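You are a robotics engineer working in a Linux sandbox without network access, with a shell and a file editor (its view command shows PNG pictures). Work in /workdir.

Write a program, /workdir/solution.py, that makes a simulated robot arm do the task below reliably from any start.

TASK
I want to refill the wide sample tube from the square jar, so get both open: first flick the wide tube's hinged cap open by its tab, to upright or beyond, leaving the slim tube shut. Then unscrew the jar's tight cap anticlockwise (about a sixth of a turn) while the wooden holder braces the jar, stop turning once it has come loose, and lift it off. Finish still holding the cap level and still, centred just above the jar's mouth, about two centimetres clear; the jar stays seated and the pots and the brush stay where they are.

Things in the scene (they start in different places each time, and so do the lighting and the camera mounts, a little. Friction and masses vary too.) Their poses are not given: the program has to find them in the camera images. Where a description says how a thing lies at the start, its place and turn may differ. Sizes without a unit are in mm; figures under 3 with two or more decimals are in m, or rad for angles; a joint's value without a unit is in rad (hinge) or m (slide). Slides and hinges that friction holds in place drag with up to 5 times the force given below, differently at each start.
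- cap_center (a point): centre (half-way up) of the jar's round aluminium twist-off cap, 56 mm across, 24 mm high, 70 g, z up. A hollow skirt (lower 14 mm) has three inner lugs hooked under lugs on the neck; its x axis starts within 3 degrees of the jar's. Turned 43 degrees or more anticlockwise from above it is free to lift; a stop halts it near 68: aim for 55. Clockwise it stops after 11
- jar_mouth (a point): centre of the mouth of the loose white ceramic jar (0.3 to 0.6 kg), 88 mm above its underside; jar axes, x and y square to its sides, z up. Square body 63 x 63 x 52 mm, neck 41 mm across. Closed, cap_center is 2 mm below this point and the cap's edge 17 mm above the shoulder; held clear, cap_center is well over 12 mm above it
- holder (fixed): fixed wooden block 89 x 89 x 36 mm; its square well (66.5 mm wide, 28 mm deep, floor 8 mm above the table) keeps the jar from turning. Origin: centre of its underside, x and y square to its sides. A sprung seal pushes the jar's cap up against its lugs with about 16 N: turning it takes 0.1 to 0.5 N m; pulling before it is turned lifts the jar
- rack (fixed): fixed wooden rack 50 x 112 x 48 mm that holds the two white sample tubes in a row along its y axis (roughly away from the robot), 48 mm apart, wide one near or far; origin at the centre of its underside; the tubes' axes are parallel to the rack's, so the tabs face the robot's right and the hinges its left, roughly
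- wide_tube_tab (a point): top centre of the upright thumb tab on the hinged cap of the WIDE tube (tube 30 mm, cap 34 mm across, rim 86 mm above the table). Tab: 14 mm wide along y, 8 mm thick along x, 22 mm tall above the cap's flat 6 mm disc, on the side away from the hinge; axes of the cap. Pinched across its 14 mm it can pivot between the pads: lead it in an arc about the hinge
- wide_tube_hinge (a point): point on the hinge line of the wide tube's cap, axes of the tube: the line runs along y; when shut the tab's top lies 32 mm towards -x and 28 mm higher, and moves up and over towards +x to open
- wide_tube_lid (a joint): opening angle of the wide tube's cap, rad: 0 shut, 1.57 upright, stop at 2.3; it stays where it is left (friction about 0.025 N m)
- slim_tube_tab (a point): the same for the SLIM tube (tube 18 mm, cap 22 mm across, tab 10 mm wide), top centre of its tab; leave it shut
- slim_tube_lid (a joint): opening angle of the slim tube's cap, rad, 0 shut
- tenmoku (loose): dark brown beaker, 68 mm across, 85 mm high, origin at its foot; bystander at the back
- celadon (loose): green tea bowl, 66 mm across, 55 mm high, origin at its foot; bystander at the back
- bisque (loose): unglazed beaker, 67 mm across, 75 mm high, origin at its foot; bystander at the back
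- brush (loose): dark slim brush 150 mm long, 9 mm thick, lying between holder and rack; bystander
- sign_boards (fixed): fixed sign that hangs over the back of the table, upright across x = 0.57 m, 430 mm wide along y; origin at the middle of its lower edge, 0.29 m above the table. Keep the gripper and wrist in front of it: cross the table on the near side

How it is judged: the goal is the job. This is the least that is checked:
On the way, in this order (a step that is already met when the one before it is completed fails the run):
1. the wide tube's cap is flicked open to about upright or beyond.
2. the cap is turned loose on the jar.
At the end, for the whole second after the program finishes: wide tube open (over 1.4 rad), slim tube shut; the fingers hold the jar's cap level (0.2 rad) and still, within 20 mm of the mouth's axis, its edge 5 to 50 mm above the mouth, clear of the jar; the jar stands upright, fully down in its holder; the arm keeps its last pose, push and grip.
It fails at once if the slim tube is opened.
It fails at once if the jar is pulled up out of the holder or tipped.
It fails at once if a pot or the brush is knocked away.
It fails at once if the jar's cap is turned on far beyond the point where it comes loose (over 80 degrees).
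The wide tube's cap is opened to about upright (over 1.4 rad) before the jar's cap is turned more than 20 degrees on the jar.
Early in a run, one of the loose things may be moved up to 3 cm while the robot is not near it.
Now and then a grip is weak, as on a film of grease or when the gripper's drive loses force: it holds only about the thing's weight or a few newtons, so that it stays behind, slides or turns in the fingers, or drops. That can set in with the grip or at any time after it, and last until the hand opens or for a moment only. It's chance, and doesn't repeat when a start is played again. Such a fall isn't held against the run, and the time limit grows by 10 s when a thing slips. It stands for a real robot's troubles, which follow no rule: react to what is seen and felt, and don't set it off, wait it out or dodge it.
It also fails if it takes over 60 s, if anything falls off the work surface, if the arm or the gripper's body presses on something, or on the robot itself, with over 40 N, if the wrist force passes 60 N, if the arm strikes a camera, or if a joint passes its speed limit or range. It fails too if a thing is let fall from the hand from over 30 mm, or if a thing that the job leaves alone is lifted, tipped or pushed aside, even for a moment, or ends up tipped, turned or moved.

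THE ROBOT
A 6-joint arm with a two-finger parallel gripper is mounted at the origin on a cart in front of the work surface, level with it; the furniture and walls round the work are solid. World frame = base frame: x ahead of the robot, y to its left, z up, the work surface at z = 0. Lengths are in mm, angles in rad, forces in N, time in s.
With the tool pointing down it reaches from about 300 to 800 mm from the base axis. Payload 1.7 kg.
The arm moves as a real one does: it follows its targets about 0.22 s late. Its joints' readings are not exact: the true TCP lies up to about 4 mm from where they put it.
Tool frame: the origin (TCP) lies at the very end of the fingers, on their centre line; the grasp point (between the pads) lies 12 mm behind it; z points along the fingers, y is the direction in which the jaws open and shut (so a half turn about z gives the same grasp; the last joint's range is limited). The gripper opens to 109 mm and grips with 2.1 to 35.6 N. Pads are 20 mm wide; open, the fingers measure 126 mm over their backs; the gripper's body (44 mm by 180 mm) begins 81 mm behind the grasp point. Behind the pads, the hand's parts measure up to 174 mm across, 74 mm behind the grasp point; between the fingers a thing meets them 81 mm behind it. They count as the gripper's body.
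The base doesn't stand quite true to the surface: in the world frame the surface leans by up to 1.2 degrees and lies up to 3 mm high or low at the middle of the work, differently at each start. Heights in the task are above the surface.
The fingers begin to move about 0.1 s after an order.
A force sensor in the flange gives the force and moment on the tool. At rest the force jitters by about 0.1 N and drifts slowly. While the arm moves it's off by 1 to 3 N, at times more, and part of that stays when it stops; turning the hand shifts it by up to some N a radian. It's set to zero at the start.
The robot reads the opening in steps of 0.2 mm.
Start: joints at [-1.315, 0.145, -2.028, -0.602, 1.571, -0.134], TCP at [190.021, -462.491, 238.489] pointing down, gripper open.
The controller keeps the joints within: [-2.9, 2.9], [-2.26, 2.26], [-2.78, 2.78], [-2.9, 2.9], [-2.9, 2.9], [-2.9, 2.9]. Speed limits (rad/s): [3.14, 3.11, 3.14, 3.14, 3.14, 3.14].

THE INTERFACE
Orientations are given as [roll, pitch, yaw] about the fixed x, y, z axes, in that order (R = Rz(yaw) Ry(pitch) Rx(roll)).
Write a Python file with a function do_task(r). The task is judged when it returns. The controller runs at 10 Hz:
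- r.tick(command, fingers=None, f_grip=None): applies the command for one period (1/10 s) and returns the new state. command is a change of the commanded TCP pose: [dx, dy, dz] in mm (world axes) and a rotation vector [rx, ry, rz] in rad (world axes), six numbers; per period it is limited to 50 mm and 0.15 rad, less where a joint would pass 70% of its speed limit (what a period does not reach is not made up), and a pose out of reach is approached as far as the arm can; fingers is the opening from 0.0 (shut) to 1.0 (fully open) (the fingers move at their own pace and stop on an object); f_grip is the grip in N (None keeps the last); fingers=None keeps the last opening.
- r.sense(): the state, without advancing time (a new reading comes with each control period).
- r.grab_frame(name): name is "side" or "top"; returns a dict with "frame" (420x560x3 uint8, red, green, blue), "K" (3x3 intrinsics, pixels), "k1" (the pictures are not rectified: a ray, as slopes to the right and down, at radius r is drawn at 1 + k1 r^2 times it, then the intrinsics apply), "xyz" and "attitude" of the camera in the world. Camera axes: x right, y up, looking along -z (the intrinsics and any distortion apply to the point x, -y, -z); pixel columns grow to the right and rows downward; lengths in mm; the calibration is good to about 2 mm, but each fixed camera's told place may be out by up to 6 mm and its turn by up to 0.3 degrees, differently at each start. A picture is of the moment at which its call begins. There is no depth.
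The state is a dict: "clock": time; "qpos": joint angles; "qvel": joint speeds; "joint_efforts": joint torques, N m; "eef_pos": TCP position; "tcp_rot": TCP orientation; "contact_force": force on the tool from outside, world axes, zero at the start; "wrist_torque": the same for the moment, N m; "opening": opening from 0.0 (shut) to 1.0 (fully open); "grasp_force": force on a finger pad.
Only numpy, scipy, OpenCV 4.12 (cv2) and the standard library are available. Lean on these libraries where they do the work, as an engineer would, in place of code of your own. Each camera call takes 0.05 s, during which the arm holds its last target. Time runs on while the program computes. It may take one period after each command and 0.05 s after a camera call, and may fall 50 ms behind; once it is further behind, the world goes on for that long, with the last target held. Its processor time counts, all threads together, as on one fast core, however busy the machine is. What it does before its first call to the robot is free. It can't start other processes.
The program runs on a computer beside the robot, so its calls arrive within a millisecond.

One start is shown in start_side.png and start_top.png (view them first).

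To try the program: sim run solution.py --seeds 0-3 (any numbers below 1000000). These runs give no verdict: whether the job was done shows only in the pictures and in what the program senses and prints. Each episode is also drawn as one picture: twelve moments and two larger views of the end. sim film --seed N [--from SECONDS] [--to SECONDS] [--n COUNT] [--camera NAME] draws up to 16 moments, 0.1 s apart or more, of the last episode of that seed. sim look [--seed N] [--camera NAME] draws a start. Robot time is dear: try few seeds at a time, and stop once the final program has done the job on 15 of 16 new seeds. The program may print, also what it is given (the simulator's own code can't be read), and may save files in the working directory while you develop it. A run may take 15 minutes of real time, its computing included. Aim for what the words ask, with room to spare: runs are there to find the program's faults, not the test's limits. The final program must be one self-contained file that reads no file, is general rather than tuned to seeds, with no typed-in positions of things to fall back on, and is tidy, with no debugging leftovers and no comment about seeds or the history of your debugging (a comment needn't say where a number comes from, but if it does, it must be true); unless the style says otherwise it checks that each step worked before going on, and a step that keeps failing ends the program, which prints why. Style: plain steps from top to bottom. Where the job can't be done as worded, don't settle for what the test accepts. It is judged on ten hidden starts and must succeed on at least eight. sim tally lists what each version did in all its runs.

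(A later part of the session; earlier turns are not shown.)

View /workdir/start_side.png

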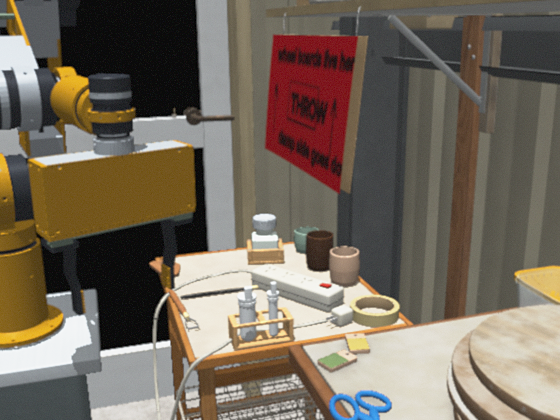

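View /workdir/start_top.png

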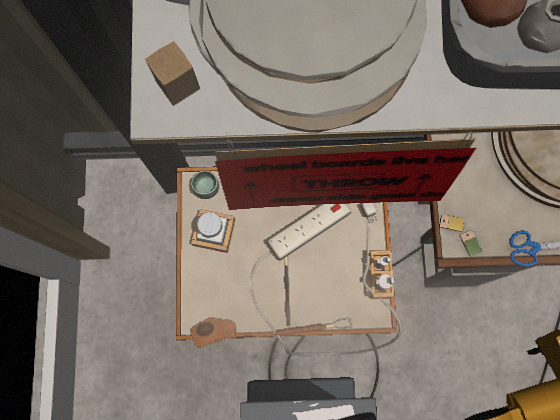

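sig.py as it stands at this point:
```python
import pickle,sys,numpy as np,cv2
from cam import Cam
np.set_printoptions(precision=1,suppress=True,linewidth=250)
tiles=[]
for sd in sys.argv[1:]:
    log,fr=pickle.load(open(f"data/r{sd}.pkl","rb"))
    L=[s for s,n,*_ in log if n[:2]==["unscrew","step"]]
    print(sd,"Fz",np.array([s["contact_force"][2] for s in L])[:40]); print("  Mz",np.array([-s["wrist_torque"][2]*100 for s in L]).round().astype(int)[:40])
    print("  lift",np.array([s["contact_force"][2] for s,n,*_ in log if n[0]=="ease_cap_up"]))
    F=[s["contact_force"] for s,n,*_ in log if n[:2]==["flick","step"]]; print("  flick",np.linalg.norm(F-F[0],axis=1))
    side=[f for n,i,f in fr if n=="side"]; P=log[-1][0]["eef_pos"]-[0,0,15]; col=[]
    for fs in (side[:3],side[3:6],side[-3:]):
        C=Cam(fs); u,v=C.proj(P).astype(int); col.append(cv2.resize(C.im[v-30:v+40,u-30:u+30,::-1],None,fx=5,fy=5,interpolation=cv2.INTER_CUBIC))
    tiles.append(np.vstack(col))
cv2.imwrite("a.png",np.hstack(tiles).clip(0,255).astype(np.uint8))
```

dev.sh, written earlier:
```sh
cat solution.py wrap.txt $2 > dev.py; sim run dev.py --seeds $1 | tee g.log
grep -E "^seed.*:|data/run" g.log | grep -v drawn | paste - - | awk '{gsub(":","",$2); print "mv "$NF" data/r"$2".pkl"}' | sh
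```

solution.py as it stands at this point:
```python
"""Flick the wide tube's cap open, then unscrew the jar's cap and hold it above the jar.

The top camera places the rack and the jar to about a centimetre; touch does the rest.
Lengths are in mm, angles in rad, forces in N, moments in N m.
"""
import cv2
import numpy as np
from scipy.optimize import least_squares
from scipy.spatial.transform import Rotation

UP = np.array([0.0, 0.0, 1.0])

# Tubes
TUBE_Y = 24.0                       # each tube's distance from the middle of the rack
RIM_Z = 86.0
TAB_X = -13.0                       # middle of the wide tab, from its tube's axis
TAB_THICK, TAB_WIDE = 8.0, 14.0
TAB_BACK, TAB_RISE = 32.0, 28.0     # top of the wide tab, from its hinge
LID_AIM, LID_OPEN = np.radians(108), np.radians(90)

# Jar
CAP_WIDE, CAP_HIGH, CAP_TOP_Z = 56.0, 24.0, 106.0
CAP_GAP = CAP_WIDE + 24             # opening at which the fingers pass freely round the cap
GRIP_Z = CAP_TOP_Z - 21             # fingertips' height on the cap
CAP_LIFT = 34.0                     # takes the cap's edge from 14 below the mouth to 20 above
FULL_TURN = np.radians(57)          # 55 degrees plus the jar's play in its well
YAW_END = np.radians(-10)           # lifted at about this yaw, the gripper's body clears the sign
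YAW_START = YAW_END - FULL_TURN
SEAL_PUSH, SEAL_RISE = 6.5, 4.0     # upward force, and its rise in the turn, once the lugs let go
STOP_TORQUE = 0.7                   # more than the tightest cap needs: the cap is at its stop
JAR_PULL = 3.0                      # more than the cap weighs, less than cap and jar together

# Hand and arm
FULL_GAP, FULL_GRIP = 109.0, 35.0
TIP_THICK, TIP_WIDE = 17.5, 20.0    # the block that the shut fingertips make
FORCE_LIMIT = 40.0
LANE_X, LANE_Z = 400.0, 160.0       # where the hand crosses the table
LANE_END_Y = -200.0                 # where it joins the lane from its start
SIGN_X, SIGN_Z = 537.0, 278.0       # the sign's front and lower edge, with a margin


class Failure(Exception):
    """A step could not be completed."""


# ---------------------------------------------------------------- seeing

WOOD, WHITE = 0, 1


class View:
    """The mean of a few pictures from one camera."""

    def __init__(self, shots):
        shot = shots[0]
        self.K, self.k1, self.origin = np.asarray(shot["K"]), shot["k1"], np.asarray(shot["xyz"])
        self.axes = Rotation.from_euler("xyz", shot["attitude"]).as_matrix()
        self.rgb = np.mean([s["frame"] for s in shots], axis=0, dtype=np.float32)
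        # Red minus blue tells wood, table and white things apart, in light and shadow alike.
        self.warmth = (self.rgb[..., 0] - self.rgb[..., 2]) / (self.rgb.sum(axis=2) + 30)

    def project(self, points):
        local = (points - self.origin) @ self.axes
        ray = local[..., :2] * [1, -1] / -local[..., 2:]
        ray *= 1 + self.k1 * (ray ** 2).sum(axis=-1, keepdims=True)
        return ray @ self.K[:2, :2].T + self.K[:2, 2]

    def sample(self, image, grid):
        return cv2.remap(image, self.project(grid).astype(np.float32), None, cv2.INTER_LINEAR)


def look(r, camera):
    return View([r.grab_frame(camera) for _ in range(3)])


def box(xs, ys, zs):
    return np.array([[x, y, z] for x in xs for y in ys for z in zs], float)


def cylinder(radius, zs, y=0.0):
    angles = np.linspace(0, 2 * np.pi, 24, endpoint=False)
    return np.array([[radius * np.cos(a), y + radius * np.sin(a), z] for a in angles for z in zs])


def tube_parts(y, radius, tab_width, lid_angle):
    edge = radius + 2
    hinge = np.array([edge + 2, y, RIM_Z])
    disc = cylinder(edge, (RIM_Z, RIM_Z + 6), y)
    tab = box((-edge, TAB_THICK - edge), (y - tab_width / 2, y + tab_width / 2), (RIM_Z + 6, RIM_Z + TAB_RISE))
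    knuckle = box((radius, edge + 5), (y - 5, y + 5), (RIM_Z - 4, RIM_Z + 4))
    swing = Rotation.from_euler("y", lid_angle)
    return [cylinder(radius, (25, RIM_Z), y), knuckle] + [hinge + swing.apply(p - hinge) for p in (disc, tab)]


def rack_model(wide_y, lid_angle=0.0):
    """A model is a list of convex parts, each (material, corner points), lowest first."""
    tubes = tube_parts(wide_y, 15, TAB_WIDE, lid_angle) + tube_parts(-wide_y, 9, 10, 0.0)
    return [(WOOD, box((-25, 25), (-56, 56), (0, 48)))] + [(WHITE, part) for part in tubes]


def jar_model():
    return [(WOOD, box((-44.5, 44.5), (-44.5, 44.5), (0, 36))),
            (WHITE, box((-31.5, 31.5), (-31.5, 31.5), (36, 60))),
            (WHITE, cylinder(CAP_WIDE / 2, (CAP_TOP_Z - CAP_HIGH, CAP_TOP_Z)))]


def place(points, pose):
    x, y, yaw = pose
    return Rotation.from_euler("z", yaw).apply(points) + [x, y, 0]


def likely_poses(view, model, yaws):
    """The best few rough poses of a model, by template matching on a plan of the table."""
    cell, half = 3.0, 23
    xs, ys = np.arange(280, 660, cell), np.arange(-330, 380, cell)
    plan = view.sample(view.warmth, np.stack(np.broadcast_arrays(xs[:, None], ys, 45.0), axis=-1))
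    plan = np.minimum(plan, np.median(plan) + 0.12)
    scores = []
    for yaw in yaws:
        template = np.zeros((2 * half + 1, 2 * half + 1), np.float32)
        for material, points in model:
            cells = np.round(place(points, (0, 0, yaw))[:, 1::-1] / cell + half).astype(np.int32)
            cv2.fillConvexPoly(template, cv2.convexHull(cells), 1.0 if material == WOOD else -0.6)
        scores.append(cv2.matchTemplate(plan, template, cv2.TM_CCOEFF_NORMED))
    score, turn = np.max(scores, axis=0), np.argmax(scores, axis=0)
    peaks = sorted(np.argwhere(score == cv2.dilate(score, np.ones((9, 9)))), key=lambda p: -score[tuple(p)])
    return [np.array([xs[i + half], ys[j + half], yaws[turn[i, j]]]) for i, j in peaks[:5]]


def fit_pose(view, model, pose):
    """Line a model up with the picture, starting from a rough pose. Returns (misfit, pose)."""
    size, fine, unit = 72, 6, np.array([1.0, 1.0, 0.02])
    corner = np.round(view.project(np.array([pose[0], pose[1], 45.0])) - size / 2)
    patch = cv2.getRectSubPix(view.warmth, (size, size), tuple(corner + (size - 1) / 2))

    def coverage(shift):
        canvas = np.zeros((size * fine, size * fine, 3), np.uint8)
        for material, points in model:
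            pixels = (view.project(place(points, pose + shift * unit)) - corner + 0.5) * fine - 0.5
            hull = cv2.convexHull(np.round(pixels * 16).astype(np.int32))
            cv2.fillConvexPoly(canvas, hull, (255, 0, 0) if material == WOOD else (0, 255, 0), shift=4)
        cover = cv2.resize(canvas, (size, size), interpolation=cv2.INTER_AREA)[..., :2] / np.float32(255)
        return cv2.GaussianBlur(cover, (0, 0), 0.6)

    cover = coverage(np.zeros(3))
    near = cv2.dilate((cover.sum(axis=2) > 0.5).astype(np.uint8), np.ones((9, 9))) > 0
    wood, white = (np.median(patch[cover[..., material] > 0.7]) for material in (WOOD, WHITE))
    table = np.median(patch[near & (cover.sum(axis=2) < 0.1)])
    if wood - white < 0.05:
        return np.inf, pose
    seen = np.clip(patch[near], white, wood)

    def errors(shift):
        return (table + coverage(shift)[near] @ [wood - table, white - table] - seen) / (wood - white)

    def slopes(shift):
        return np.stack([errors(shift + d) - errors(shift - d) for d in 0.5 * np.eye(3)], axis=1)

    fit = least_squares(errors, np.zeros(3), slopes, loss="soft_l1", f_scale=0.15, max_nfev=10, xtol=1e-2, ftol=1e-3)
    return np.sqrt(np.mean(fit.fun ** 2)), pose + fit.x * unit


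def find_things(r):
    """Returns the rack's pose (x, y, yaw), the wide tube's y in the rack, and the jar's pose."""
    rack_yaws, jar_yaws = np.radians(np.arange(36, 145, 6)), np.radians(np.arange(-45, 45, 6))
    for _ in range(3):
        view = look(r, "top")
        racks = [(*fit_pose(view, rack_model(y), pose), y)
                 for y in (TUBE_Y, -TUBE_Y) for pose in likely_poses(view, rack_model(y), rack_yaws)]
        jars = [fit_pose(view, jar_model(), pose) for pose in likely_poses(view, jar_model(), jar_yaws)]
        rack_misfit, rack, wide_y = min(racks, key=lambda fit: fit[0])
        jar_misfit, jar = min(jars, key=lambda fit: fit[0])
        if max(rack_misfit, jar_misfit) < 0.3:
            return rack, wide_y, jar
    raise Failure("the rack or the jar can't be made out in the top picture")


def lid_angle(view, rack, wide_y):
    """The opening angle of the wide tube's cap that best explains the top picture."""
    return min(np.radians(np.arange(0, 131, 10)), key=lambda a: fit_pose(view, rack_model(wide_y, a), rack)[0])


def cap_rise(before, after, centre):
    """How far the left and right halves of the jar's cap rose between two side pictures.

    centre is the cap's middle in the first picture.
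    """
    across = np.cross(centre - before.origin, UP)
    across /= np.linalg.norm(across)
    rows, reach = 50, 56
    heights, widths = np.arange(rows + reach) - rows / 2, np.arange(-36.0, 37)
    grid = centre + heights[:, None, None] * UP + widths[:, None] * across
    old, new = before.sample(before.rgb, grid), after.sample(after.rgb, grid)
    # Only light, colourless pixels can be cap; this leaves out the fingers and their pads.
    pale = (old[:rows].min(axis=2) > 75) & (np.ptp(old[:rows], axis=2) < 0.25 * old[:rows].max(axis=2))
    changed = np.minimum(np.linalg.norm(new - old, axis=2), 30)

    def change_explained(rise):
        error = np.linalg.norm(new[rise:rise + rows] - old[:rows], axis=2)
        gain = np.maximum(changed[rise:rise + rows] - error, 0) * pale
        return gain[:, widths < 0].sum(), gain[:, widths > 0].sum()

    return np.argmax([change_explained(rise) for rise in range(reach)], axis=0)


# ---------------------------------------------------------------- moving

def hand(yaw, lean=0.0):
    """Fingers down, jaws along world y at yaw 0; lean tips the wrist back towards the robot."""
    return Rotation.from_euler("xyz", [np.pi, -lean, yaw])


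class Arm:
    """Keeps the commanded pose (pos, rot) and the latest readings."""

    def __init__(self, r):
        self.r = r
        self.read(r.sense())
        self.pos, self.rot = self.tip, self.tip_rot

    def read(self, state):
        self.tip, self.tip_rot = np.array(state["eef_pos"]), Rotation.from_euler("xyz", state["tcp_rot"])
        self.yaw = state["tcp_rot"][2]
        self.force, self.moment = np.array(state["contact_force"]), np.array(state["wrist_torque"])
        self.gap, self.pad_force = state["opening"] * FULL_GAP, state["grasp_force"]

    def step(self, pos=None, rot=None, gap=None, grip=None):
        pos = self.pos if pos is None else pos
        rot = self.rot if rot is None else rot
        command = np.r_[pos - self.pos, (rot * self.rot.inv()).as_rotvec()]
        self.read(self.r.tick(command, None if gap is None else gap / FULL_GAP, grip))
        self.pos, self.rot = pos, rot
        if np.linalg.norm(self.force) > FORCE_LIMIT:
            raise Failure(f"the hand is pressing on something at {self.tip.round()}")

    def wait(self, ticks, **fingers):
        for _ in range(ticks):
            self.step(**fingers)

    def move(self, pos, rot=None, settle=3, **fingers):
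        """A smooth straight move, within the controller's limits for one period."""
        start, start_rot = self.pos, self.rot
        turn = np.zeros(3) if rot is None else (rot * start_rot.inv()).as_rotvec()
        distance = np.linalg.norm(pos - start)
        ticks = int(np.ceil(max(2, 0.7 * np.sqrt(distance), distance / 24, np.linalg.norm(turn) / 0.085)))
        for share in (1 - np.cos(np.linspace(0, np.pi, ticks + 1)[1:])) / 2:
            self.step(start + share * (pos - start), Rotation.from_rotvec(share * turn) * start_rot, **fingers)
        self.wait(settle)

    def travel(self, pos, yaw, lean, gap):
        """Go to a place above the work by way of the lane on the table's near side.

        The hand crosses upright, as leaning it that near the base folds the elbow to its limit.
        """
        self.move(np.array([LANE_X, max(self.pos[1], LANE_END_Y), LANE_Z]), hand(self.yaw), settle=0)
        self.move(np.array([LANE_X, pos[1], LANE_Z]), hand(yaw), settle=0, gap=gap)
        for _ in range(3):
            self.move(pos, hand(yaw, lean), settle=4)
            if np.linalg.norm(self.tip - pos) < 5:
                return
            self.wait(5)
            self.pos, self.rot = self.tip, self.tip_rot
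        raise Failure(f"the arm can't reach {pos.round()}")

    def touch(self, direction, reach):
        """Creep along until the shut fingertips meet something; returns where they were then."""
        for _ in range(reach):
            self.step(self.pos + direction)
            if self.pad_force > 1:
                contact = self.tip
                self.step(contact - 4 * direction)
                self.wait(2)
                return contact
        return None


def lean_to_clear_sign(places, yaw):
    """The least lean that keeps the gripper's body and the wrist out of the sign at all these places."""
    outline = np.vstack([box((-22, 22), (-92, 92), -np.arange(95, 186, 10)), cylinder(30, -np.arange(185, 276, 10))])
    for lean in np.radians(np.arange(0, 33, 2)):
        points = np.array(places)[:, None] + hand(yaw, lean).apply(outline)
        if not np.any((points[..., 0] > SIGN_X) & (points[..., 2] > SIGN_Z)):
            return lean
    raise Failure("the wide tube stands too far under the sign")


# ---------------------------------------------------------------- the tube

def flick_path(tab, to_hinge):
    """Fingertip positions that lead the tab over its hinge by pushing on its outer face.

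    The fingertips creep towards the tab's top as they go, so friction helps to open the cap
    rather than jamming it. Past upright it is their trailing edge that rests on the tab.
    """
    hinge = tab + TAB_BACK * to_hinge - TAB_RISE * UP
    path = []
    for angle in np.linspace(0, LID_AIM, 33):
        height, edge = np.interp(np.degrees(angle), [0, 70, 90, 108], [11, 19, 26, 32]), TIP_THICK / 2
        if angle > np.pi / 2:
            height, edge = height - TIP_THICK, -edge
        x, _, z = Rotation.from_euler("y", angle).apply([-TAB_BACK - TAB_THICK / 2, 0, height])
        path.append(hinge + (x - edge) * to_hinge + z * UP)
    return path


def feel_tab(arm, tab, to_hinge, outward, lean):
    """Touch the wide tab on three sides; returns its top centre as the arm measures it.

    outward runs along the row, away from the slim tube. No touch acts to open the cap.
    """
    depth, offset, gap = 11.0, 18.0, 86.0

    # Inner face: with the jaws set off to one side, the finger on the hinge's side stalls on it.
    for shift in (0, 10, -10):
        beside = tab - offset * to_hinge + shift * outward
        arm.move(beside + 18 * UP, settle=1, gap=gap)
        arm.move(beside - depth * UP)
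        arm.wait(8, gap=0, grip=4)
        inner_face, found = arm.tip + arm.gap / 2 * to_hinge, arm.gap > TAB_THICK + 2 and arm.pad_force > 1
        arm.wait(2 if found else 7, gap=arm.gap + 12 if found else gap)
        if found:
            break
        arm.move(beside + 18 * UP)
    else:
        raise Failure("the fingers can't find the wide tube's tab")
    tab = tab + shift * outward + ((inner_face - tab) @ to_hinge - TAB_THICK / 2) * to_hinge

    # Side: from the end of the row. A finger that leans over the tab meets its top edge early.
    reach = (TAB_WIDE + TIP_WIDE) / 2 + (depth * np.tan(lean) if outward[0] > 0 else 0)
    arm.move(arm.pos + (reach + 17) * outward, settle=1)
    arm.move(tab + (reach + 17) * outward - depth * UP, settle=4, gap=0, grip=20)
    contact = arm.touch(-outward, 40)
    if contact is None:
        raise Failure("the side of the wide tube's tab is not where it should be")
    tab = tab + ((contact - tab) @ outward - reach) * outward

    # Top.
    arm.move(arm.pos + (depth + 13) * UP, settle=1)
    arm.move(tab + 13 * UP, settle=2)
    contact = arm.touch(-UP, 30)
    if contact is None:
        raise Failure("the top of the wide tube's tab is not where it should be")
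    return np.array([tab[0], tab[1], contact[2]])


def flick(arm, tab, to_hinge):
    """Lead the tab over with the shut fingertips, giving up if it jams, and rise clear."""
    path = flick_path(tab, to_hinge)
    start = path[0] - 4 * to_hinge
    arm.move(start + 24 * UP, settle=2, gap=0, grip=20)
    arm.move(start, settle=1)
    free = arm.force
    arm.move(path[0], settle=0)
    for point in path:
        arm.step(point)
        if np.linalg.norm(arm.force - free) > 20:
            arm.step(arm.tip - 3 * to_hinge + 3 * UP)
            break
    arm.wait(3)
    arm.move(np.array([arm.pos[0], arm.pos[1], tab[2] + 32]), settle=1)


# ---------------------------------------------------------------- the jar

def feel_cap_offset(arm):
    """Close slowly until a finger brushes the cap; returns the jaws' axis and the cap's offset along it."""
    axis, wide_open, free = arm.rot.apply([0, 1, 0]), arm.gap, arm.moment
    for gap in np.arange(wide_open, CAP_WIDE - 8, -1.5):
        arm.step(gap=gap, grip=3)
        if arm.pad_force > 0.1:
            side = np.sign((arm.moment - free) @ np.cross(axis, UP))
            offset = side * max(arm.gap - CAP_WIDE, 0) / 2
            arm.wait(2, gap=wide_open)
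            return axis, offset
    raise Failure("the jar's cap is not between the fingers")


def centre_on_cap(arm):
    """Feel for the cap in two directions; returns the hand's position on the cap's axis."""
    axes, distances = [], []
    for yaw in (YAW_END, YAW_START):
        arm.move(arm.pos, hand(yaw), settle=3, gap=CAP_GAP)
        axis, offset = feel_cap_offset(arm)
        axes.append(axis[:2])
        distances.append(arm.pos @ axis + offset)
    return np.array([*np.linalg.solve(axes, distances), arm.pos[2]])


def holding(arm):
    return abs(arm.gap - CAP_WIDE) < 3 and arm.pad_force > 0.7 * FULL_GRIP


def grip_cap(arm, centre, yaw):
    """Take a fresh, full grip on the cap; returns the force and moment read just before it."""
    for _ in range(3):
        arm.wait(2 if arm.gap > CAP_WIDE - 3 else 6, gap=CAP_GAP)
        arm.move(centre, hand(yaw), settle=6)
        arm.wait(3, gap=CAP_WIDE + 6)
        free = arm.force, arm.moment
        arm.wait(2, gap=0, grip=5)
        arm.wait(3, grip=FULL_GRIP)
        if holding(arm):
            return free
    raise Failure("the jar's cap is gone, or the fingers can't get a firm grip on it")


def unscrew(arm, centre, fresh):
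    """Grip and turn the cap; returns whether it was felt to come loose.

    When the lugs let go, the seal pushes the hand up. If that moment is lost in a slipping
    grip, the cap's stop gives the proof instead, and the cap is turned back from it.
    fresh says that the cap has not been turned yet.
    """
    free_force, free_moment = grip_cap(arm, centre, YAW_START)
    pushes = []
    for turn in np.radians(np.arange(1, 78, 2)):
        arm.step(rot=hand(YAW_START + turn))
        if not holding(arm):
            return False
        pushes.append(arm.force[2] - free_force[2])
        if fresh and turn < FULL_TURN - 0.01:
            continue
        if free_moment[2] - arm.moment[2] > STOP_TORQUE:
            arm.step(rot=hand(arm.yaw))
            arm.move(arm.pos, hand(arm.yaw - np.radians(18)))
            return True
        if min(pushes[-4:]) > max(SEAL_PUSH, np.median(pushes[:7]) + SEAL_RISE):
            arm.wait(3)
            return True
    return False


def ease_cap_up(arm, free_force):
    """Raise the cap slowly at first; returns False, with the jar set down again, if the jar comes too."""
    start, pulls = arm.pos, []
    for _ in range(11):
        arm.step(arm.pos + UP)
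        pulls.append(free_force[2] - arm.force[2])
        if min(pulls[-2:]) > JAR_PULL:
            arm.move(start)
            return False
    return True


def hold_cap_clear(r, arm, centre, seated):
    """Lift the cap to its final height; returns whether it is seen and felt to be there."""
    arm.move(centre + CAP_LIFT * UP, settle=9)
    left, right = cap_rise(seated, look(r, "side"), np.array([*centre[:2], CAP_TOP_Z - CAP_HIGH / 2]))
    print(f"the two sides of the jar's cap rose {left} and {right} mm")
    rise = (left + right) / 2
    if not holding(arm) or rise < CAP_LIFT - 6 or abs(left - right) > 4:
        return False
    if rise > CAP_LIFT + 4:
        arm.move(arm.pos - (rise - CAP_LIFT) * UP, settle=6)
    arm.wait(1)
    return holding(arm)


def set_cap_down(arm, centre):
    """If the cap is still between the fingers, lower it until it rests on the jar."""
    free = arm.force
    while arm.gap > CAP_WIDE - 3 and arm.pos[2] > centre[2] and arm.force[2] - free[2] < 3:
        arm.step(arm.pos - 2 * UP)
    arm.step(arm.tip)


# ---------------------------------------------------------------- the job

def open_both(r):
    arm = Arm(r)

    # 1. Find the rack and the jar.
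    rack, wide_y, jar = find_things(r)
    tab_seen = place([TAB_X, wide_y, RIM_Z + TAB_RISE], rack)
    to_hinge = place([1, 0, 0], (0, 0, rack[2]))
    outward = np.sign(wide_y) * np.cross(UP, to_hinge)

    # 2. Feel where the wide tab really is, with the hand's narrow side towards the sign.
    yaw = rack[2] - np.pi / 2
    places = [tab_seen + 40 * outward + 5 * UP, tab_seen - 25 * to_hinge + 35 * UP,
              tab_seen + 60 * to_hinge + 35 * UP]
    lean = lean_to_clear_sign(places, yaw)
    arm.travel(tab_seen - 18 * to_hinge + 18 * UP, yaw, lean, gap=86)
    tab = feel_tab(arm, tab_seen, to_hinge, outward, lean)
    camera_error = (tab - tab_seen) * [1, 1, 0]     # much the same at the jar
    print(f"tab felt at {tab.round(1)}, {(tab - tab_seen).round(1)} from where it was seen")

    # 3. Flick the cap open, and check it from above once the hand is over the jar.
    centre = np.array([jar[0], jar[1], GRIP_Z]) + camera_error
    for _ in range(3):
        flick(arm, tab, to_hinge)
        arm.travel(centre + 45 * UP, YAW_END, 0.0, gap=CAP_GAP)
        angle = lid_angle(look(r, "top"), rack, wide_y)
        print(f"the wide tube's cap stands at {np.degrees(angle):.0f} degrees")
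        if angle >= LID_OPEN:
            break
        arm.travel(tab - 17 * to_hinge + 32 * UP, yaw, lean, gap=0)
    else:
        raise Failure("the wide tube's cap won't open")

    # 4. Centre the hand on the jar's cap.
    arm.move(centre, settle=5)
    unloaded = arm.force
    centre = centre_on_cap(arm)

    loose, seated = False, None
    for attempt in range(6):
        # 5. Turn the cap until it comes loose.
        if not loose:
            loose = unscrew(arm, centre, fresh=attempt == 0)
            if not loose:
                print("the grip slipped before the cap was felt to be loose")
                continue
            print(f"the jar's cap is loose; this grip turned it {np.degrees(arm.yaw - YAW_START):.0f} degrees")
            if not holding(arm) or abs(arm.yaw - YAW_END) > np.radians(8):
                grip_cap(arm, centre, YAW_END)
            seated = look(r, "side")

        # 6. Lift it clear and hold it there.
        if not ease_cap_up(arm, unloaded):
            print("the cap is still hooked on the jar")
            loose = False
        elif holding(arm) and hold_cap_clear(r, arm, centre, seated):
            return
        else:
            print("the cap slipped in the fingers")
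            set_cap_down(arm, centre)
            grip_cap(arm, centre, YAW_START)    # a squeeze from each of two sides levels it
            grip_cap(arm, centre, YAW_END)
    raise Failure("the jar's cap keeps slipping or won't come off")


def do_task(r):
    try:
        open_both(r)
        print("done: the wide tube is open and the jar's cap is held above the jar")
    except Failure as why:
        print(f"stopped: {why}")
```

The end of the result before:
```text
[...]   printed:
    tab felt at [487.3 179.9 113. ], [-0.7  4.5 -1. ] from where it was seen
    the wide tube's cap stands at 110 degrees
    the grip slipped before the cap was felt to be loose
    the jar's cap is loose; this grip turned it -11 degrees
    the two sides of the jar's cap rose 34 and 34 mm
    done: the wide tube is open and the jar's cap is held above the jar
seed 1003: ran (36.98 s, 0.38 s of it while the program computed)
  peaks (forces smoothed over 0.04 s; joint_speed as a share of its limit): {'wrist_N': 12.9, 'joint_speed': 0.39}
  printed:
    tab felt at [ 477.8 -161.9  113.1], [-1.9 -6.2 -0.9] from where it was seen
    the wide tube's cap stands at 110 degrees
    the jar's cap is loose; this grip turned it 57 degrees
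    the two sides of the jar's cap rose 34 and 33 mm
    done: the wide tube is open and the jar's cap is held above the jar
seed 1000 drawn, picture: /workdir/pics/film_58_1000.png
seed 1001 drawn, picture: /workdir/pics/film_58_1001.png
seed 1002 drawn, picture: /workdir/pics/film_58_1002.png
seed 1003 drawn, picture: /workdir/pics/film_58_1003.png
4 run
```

```bash
cd /workdir; sh dev.sh 1001-1002 | grep -v drawn; python3 sig.py 1001 1002; sim film --seed 1001 --from 28 --to 36 --n 4 --camera side >/dev/null
```

```text
seed 1001: ran (45.93 s, 0.33 s of it while the program computed)
  peaks (forces smoothed over 0.04 s; joint_speed as a share of its limit): {'wrist_N': 12.11, 'joint_speed': 0.4}
  printed:
    tab felt at [ 457.6 -186.8  110.9], [ 2.6  4.  -3.1] from where it was seen
    the wide tube's cap stands at 110 degrees
    the grip slipped before the cap was felt to be loose
    the jar's cap is loose; this grip turned it -11 degrees
    the two sides of the jar's cap rose 33 and 34 mm
    done: the wide tube is open and the jar's cap is held above the jar
    data/run_303123.pkl
seed 1002: ran (46.44 s, 0.34 s of it while the program computed)
  peaks (forces smoothed over 0.04 s; joint_speed as a share of its limit): {'wrist_N': 18.85, 'joint_speed': 0.4}
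  printed:
    tab felt at [487.3 179.9 113. ], [-0.7  4.5 -1. ] from where it was seen
    the wide tube's cap stands at 110 degrees
    the grip slipped before the cap was felt to be loose
    the jar's cap is loose; this grip turned it -11 degrees
    the two sides of the jar's cap rose 34 and 34 mm
    done: the wide tube is open and the jar's cap is held above the jar
    data/run_283469.pkl
2 run
1001 Fz [-0.8 -0.8 -3.6 -2.4 -3.  -3.9 -3.2 -2.6 -3.2 -3.3 -4.  -3.7 -3.4 -3.3 -4.1 -4.7 -3.2 -3.1 -2.2 -1.6 -0.8 -0.4 -0.3  2.2  5.8  3.4  2.4  2.6  4.3  3.9  4.1  4.1  4.2  4.5  4.1  3.7  2.   2.4  4.8 -1. ]
  Mz [ 1  2  4 21 20 21 20 20 21 22 21 21 20 20 20 19 20 20 19 18 17 18 15 12  8  4  5  5  6  7  6  6  5  5  3  4  4  7 19  2]
  lift [ 2.5  2.6  2.4  0.  -2.  -0.7 -1.7 -0.6 -1.3 -1.2 -1. ]
  flick [0.  0.7 1.  1.3 4.8 5.6 5.7 5.3 5.4 3.9 4.4 4.4 4.6 3.5 4.3 4.4 3.6 3.5 3.9 3.8 3.7 4.3 4.8 5.7 6.4 4.9 3.7 2.6 2.4 3.2 3.4 3.6 3.3]
1002 Fz [-0.4  0.2  0.1  0.5  0.9  0.4  0.6  0.2 -0.1 -1.1 -0.4 -2.  -1.2 -0.6 -0.3 -0.5 -0.5 -1.   0.2 -0.4  0.1  0.5  1.9  2.2  5.   6.9  5.2  4.8  4.9  4.9  4.6  3.5  4.6  4.   4.6  4.2  4.2  4.2  4.8 -0.1]
  Mz [ 2  3  2 20 20 21 20 20 21 20 21 20 20 20 20 20 20 20 20 19 18 17 17 16 14 11  3  4  5  4  3  4  5  4  4  3  3  4  4 -1]
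  lift [-0.3 -0.1  0.  -1.1 -0.8 -0.9 -0.9 -1.  -1.1 -0.9 -1.1]
  flick [0.  0.6 0.6 0.5 3.1 2.9 2.2 2.2 2.3 2.5 2.2 1.9 2.4 2.  1.8 1.7 2.6 1.9 2.3 2.5 2.1 2.2 2.  2.3 1.1 3.2 3.9 5.1 4.4 2.8 3.9 2.9 2.3]
```

```bash
cd /workdir; cat > s2.py <<'E'
import pickle,sys,numpy as np
np.set_printoptions(precision=1,suppress=True,linewidth=250)
for sd in sys.argv[1:]:
    log,fr=pickle.load(open(f"data/r{sd}.pkl","rb"))
    I=[i for i,(s,n,*_) in enumerate(log) if n[:2]==["unscrew","step"]]
    for seg in np.split(I,np.where(np.diff(I)>1)[0]+1):
        f=log[seg[0]-6][0]; L=[log[i][0] for i in seg]
        print(sd,"F",np.array([s["contact_force"][2]-f["contact_force"][2] for s in L])[12:].round().astype(int))
        print("   dz",np.array([s["eef_pos"][2]-L[0]["eef_pos"][2] for s in L])[12:])
        print("   T",np.array([(f["wrist_torque"][2]-s["wrist_torque"][2])*100 for s in L])[12:].round().astype(int))
E
python3 s2.py 1001 1002 4 5 6 7 8 19 21 28 34
```

```text
1001 F [-4 -4 -5 -5 -4 -4 -3 -2 -1 -1 -1  2  5  3  2  2  4  3  4  4  4  4  4  3  2  2  4]
   dz [0.1 0.1 0.1 0.1 0.1 0.2 0.2 0.2 0.3 0.3 0.4 0.6 0.9 1.1 1.1 1.1 1.1 1.1 1.1 1.1 1.1 1.2 1.2 1.2 1.2 1.2 1.2]
   T [19 20 20 19 20 19 19 18 17 18 14 12  8  3  5  5  5  7  5  6  5  5  3  3  3  7 18]
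1001 F []
   dz []
   T []
1002 F [-1  0  0  0  0  0  1  0  1  1  2  3  6  7  6  5  5  5  5  4  5  4  5  5  5  5  5]
   dz [0.  0.1 0.  0.  0.1 0.1 0.1 0.1 0.2 0.2 0.2 0.3 0.4 0.8 1.1 1.1 1.1 1.1 1.1 1.1 1.1 1.1 1.1 1.1 1.1 1.1 1.1]
   T [21 21 21 20 21 21 20 20 18 18 18 17 15 11  3  4  6  4  3  4  5  4  4  3  3  4  4]
1002 F []
   dz []
   T []
4 F [1 1 1 1 1 1 2 2 3 4 4 2 2 2 2 1 1 1 2 2 2 2 1 2 1 2 2]
   dz [0.  0.  0.1 0.1 0.1 0.1 0.2 0.2 0.3 0.5 0.9 0.9 0.9 0.9 0.9 0.9 0.9 0.9 0.8 0.7 0.7 0.6 0.6 0.6 0.6 0.5 0.3]
   T [16 16 16 16 16 15 14 13 12 10  6 -4 -2 -1 -2 -2 -1 -1  0  0 -1 -1 -3 -3  2  7  8]
4 F []
   dz []
   T []
5 F [ 0  0  0  0  1  0  0  0  0  0  0  0  0  0  0  0  0  0  0 -1  0  0  0  0  0  0  0]
   dz [-0.2 -0.2 -0.3 -0.3 -0.3 -0.3 -0.3 -0.3 -0.3 -0.3 -0.3 -0.3 -0.3 -0.3 -0.3 -0.3 -0.3 -0.3 -0.3 -0.3 -0.3 -0.3 -0.3 -0.3 -0.3 -0.3 -0.3]
   T [ 8  9  7  8  7  8  6  4  3  4  7  5  7  3  5  3  2 -1 -4  0  3 -2 -1 -1 -1  0  1]
5 F [ 3  5  6  9 11 11]
   dz [0.1 0.1 0.2 0.2 0.4 0.5]
   T [12 11  8  5  2  2]
6 F [-2 -2 -2 -1 -2 -1  0  1  2  2  4  6  9 10 11 12 11]
   dz [-0.  -0.   0.   0.   0.   0.   0.   0.1  0.1  0.1  0.1  0.2  0.2  0.2  0.2  0.3  0.2]
   T [18 21 23 23 23 21 16 22 18 23 22 20 21 20 20 20 21]
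7 F [ 3  3  4  4  5  4  3  4  6  6  8 11 10 11 10 10 10]
   dz [0.  0.  0.  0.  0.  0.1 0.1 0.1 0.2 0.2 0.4 0.6 0.7 0.8 0.8 0.8 0.8]
   T [19 19 19 19 18 17 17 17 15 14 11  9  8  8  8  8  6]
8 F [-1  0  0  0  1  1  2  3  2  3  4  6  7  9 10 10  9]
   dz [-0.  -0.  -0.   0.   0.   0.   0.   0.1  0.1  0.1  0.2  0.3  0.4  0.5  0.7  0.8  0.8]
   T [20 20 20 19 19 19 19 19 18 19 18 18 18 16 15 15 16]
Traceback (most recent call last):
  File "/workdir/s2.py", line 7, in <module>
    f=log[seg[0]-6][0]; L=[log[i][0] for i in seg]
          ~~~^^^
IndexError: index 0 is out of bounds for axis 0 with size 0
```

```bash
cd /workdir; python3 - <<'E'
s=open("solution.py").read()
def rep(a,b):
    global s
    assert s.count(a)==1,a
    s=s.replace(a,b)
rep("SEAL_PUSH, SEAL_RISE = 6.5, 4.0     # upward force, and its rise in the turn, once the lugs let go",
"SEAL_PUSH, SEAL_GAIN = 8.5, 4.0     # the seal's push, and its gain in the turn, once the lugs let go\nSEAL_RATE = 8.0                     # N of that push spent for each mm the hand gives way")
rep("SEAL_RISE","SEAL_GAIN")
rep("    pushes = []\n","    height, pushes = arm.tip[2], []\n")
rep("pushes.append(arm.force[2] - free_force[2])","pushes.append(arm.force[2] - free_force[2] + SEAL_RATE * (arm.tip[2] - height))")
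rep('''            arm.move(arm.pos, hand(arm.yaw - np.radians(18)))
            return True''','''            arm.move(arm.pos, hand(arm.yaw - np.radians(18)))
            print("the jar's cap met its stop and was turned back from it")
            return True''')
rep('''            arm.wait(3)
            return True
    return False


def ease''','''            arm.wait(3)
            print(f"the jar's cap came loose in a turn of {np.degrees(turn):.0f} degrees")
            return True
    return False


def ease''')
rep('''            print(f"the jar's cap is loose; this grip turned it {np.degrees(arm.yaw - YAW_START):.0f} degrees")\n''','')
rep('"the grip slipped before the cap was felt to be loose"','"the jar\'s cap was not felt to come loose; gripping again"')
open("solution.py","w").write(s)
E
sim run solution.py --seeds 1001-1002 | grep -v drawn; sim run solution.py --seeds 2000-2005 | tee v1.log | grep -v drawn
```

```text
seed 1001: ran (37.61 s, 0.31 s of it while the program computed)
  peaks (forces smoothed over 0.04 s; joint_speed as a share of its limit): {'wrist_N': 12.02, 'joint_speed': 0.4}
  printed:
    tab felt at [ 457.6 -186.8  110.9], [ 2.6  4.  -3.1] from where it was seen
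    the wide tube's cap stands at 110 degrees
    the jar's cap came loose in a turn of 57 degrees
    the two sides of the jar's cap rose 33 and 33 mm
    done: the wide tube is open and the jar's cap is held above the jar
seed 1002: ran (44.94 s, 0.34 s of it while the program computed)
  peaks (forces smoothed over 0.04 s; joint_speed as a share of its limit): {'wrist_N': 18.85, 'joint_speed': 0.4}
  printed:
    tab felt at [487.3 179.9 113. ], [-0.7  4.5 -1. ] from where it was seen
    the wide tube's cap stands at 110 degrees
    the jar's cap was not felt to come loose; gripping again
    the jar's cap came loose in a turn of 51 degrees
    the two sides of the jar's cap rose 33 and 33 mm
    done: the wide tube is open and the jar's cap is held above the jar
2 run
seed 2000: ran (37.63 s, 0.33 s of it while the program computed)
  peaks (forces smoothed over 0.04 s; joint_speed as a share of its limit): {'wrist_N': 19.03, 'joint_speed': 0.39}
  printed:
    tab felt at [462.4 197.4 113.3], [-0.1 -3.5 -0.7] from where it was seen
    the wide tube's cap stands at 110 degrees
    the jar's cap came loose in a turn of 57 degrees
    the two sides of the jar's cap rose 34 and 34 mm
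    done: the wide tube is open and the jar's cap is held above the jar
seed 2001: ran (38.18 s, 0.38 s of it while the program computed)
  peaks (forces smoothed over 0.04 s; joint_speed as a share of its limit): {'wrist_N': 18.46, 'joint_speed': 0.39}
  printed:
    tab felt at [467.5 170.8 108.5], [ 2.8 -6.6 -5.5] from where it was seen
    the wide tube's cap stands at 110 degrees
    the jar's cap came loose in a turn of 57 degrees
    the two sides of the jar's cap rose 32 and 33 mm
    done: the wide tube is open and the jar's cap is held above the jar
seed 2002: ran (51.28 s, 0.78 s of it while the program computed)
  peaks (forces smoothed over 0.04 s; joint_speed as a share of its limit): {'wrist_N': 13.16, 'joint_speed': 0.34}
  printed:
    tab felt at [492.3 238.4 116.4], [ 0.8 -8.1  2.4] from where it was seen
    the wide tube's cap stands at 0 degrees
    the wide tube's cap stands at 0 degrees
    the wide tube's cap stands at 0 degrees
    stopped: the wide tube's cap won't open
seed 2003: ran (39.12 s, 0.32 s of it while the program computed)
  peaks (forces smoothed over 0.04 s; joint_speed as a share of its limit): {'wrist_N': 17.63, 'joint_speed': 0.39}
  printed:
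    tab felt at [475.2 147.5 109.3], [ 5.5 -1.2 -4.7] from where it was seen
    the wide tube's cap stands at 110 degrees
    the jar's cap came loose in a turn of 57 degrees
    the two sides of the jar's cap rose 33 and 34 mm
    done: the wide tube is open and the jar's cap is held above the jar
seed 2004: ran (37.51 s, 0.31 s of it while the program computed)
  peaks (forces smoothed over 0.04 s; joint_speed as a share of its limit): {'wrist_N': 14.51, 'joint_speed': 0.39}
  printed:
    tab felt at [460.2 174.1 116. ], [ 1.3 -4.9  2. ] from where it was seen
    the wide tube's cap stands at 110 degrees
    the jar's cap came loose in a turn of 57 degrees
    the two sides of the jar's cap rose 32 and 34 mm
    done: the wide tube is open and the jar's cap is held above the jar
seed 2005: ran (37.08 s, 0.28 s of it while the program computed)
  peaks (forces smoothed over 0.04 s; joint_speed as a share of its limit): {'wrist_N': 21.42, 'joint_speed': 0.39}
  printed:
    tab felt at [ 433.9 -171.9  107.5], [-0.5 -8.  -6.5] from where it was seen
    the wide tube's cap stands at 110 degrees
    the jar's cap came loose in a turn of 57 degrees
    the two sides of the jar's cap rose 33 and 33 mm
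    done: the wide tube is open and the jar's cap is held above the jar
6 run
```

View /workdir/pics/film_68_2002.png

```bash
cd /workdir; grep drawn v1.log
```

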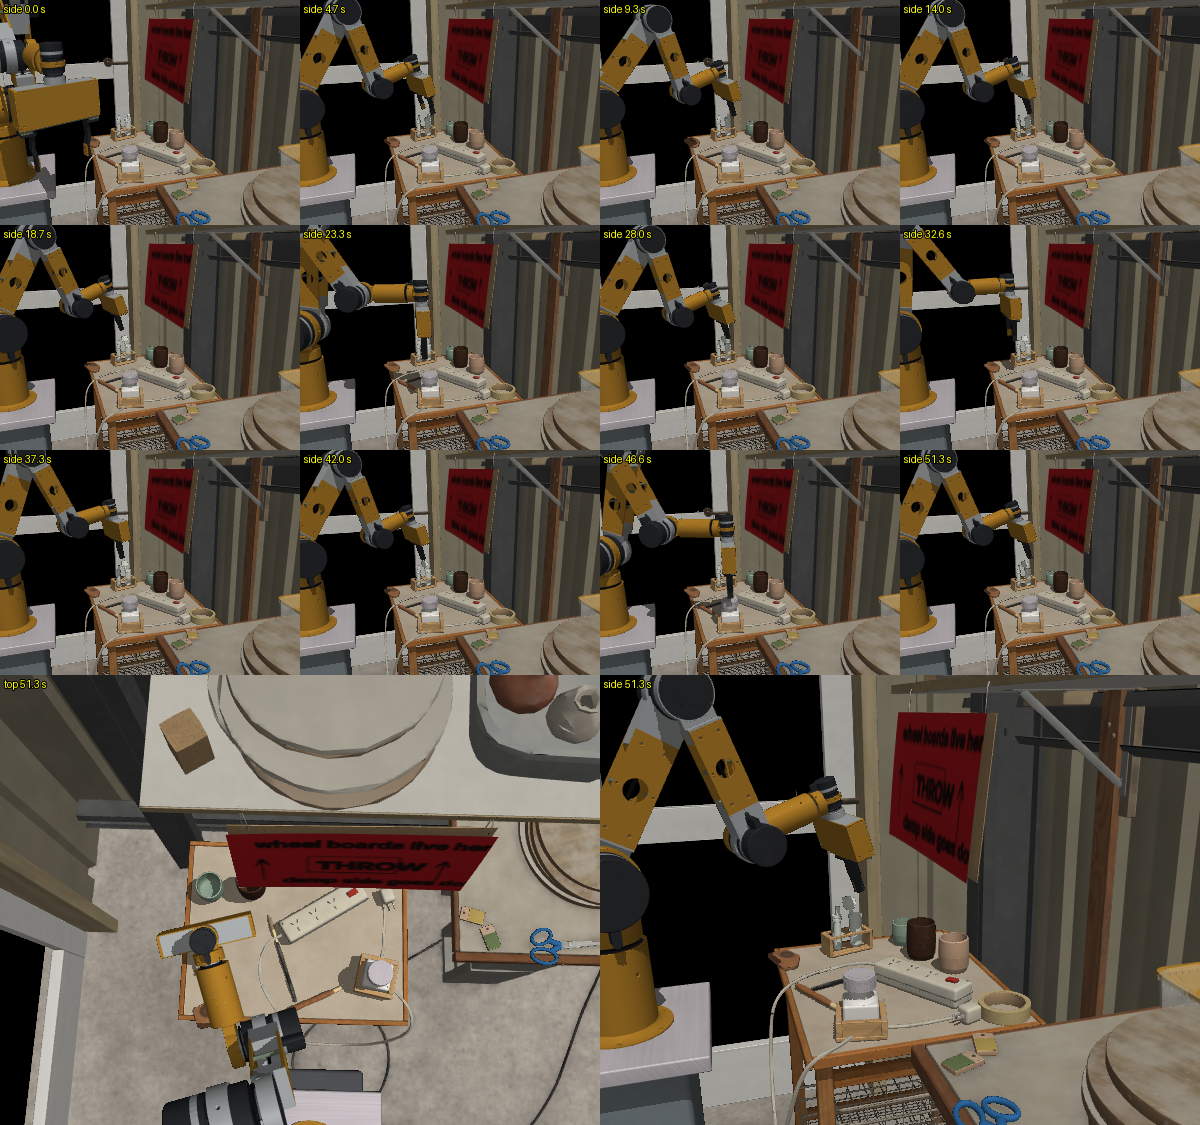

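```text
seed 2000 drawn, picture: /workdir/pics/film_68_2000.png
seed 2001 drawn, picture: /workdir/pics/film_68_2001.png
seed 2002 drawn, picture: /workdir/pics/film_68_2002.png
seed 2003 drawn, picture: /workdir/pics/film_68_2003.png
seed 2004 drawn, picture: /workdir/pics/film_68_2004.png
seed 2005 drawn, picture: /workdir/pics/film_68_2005.png
```

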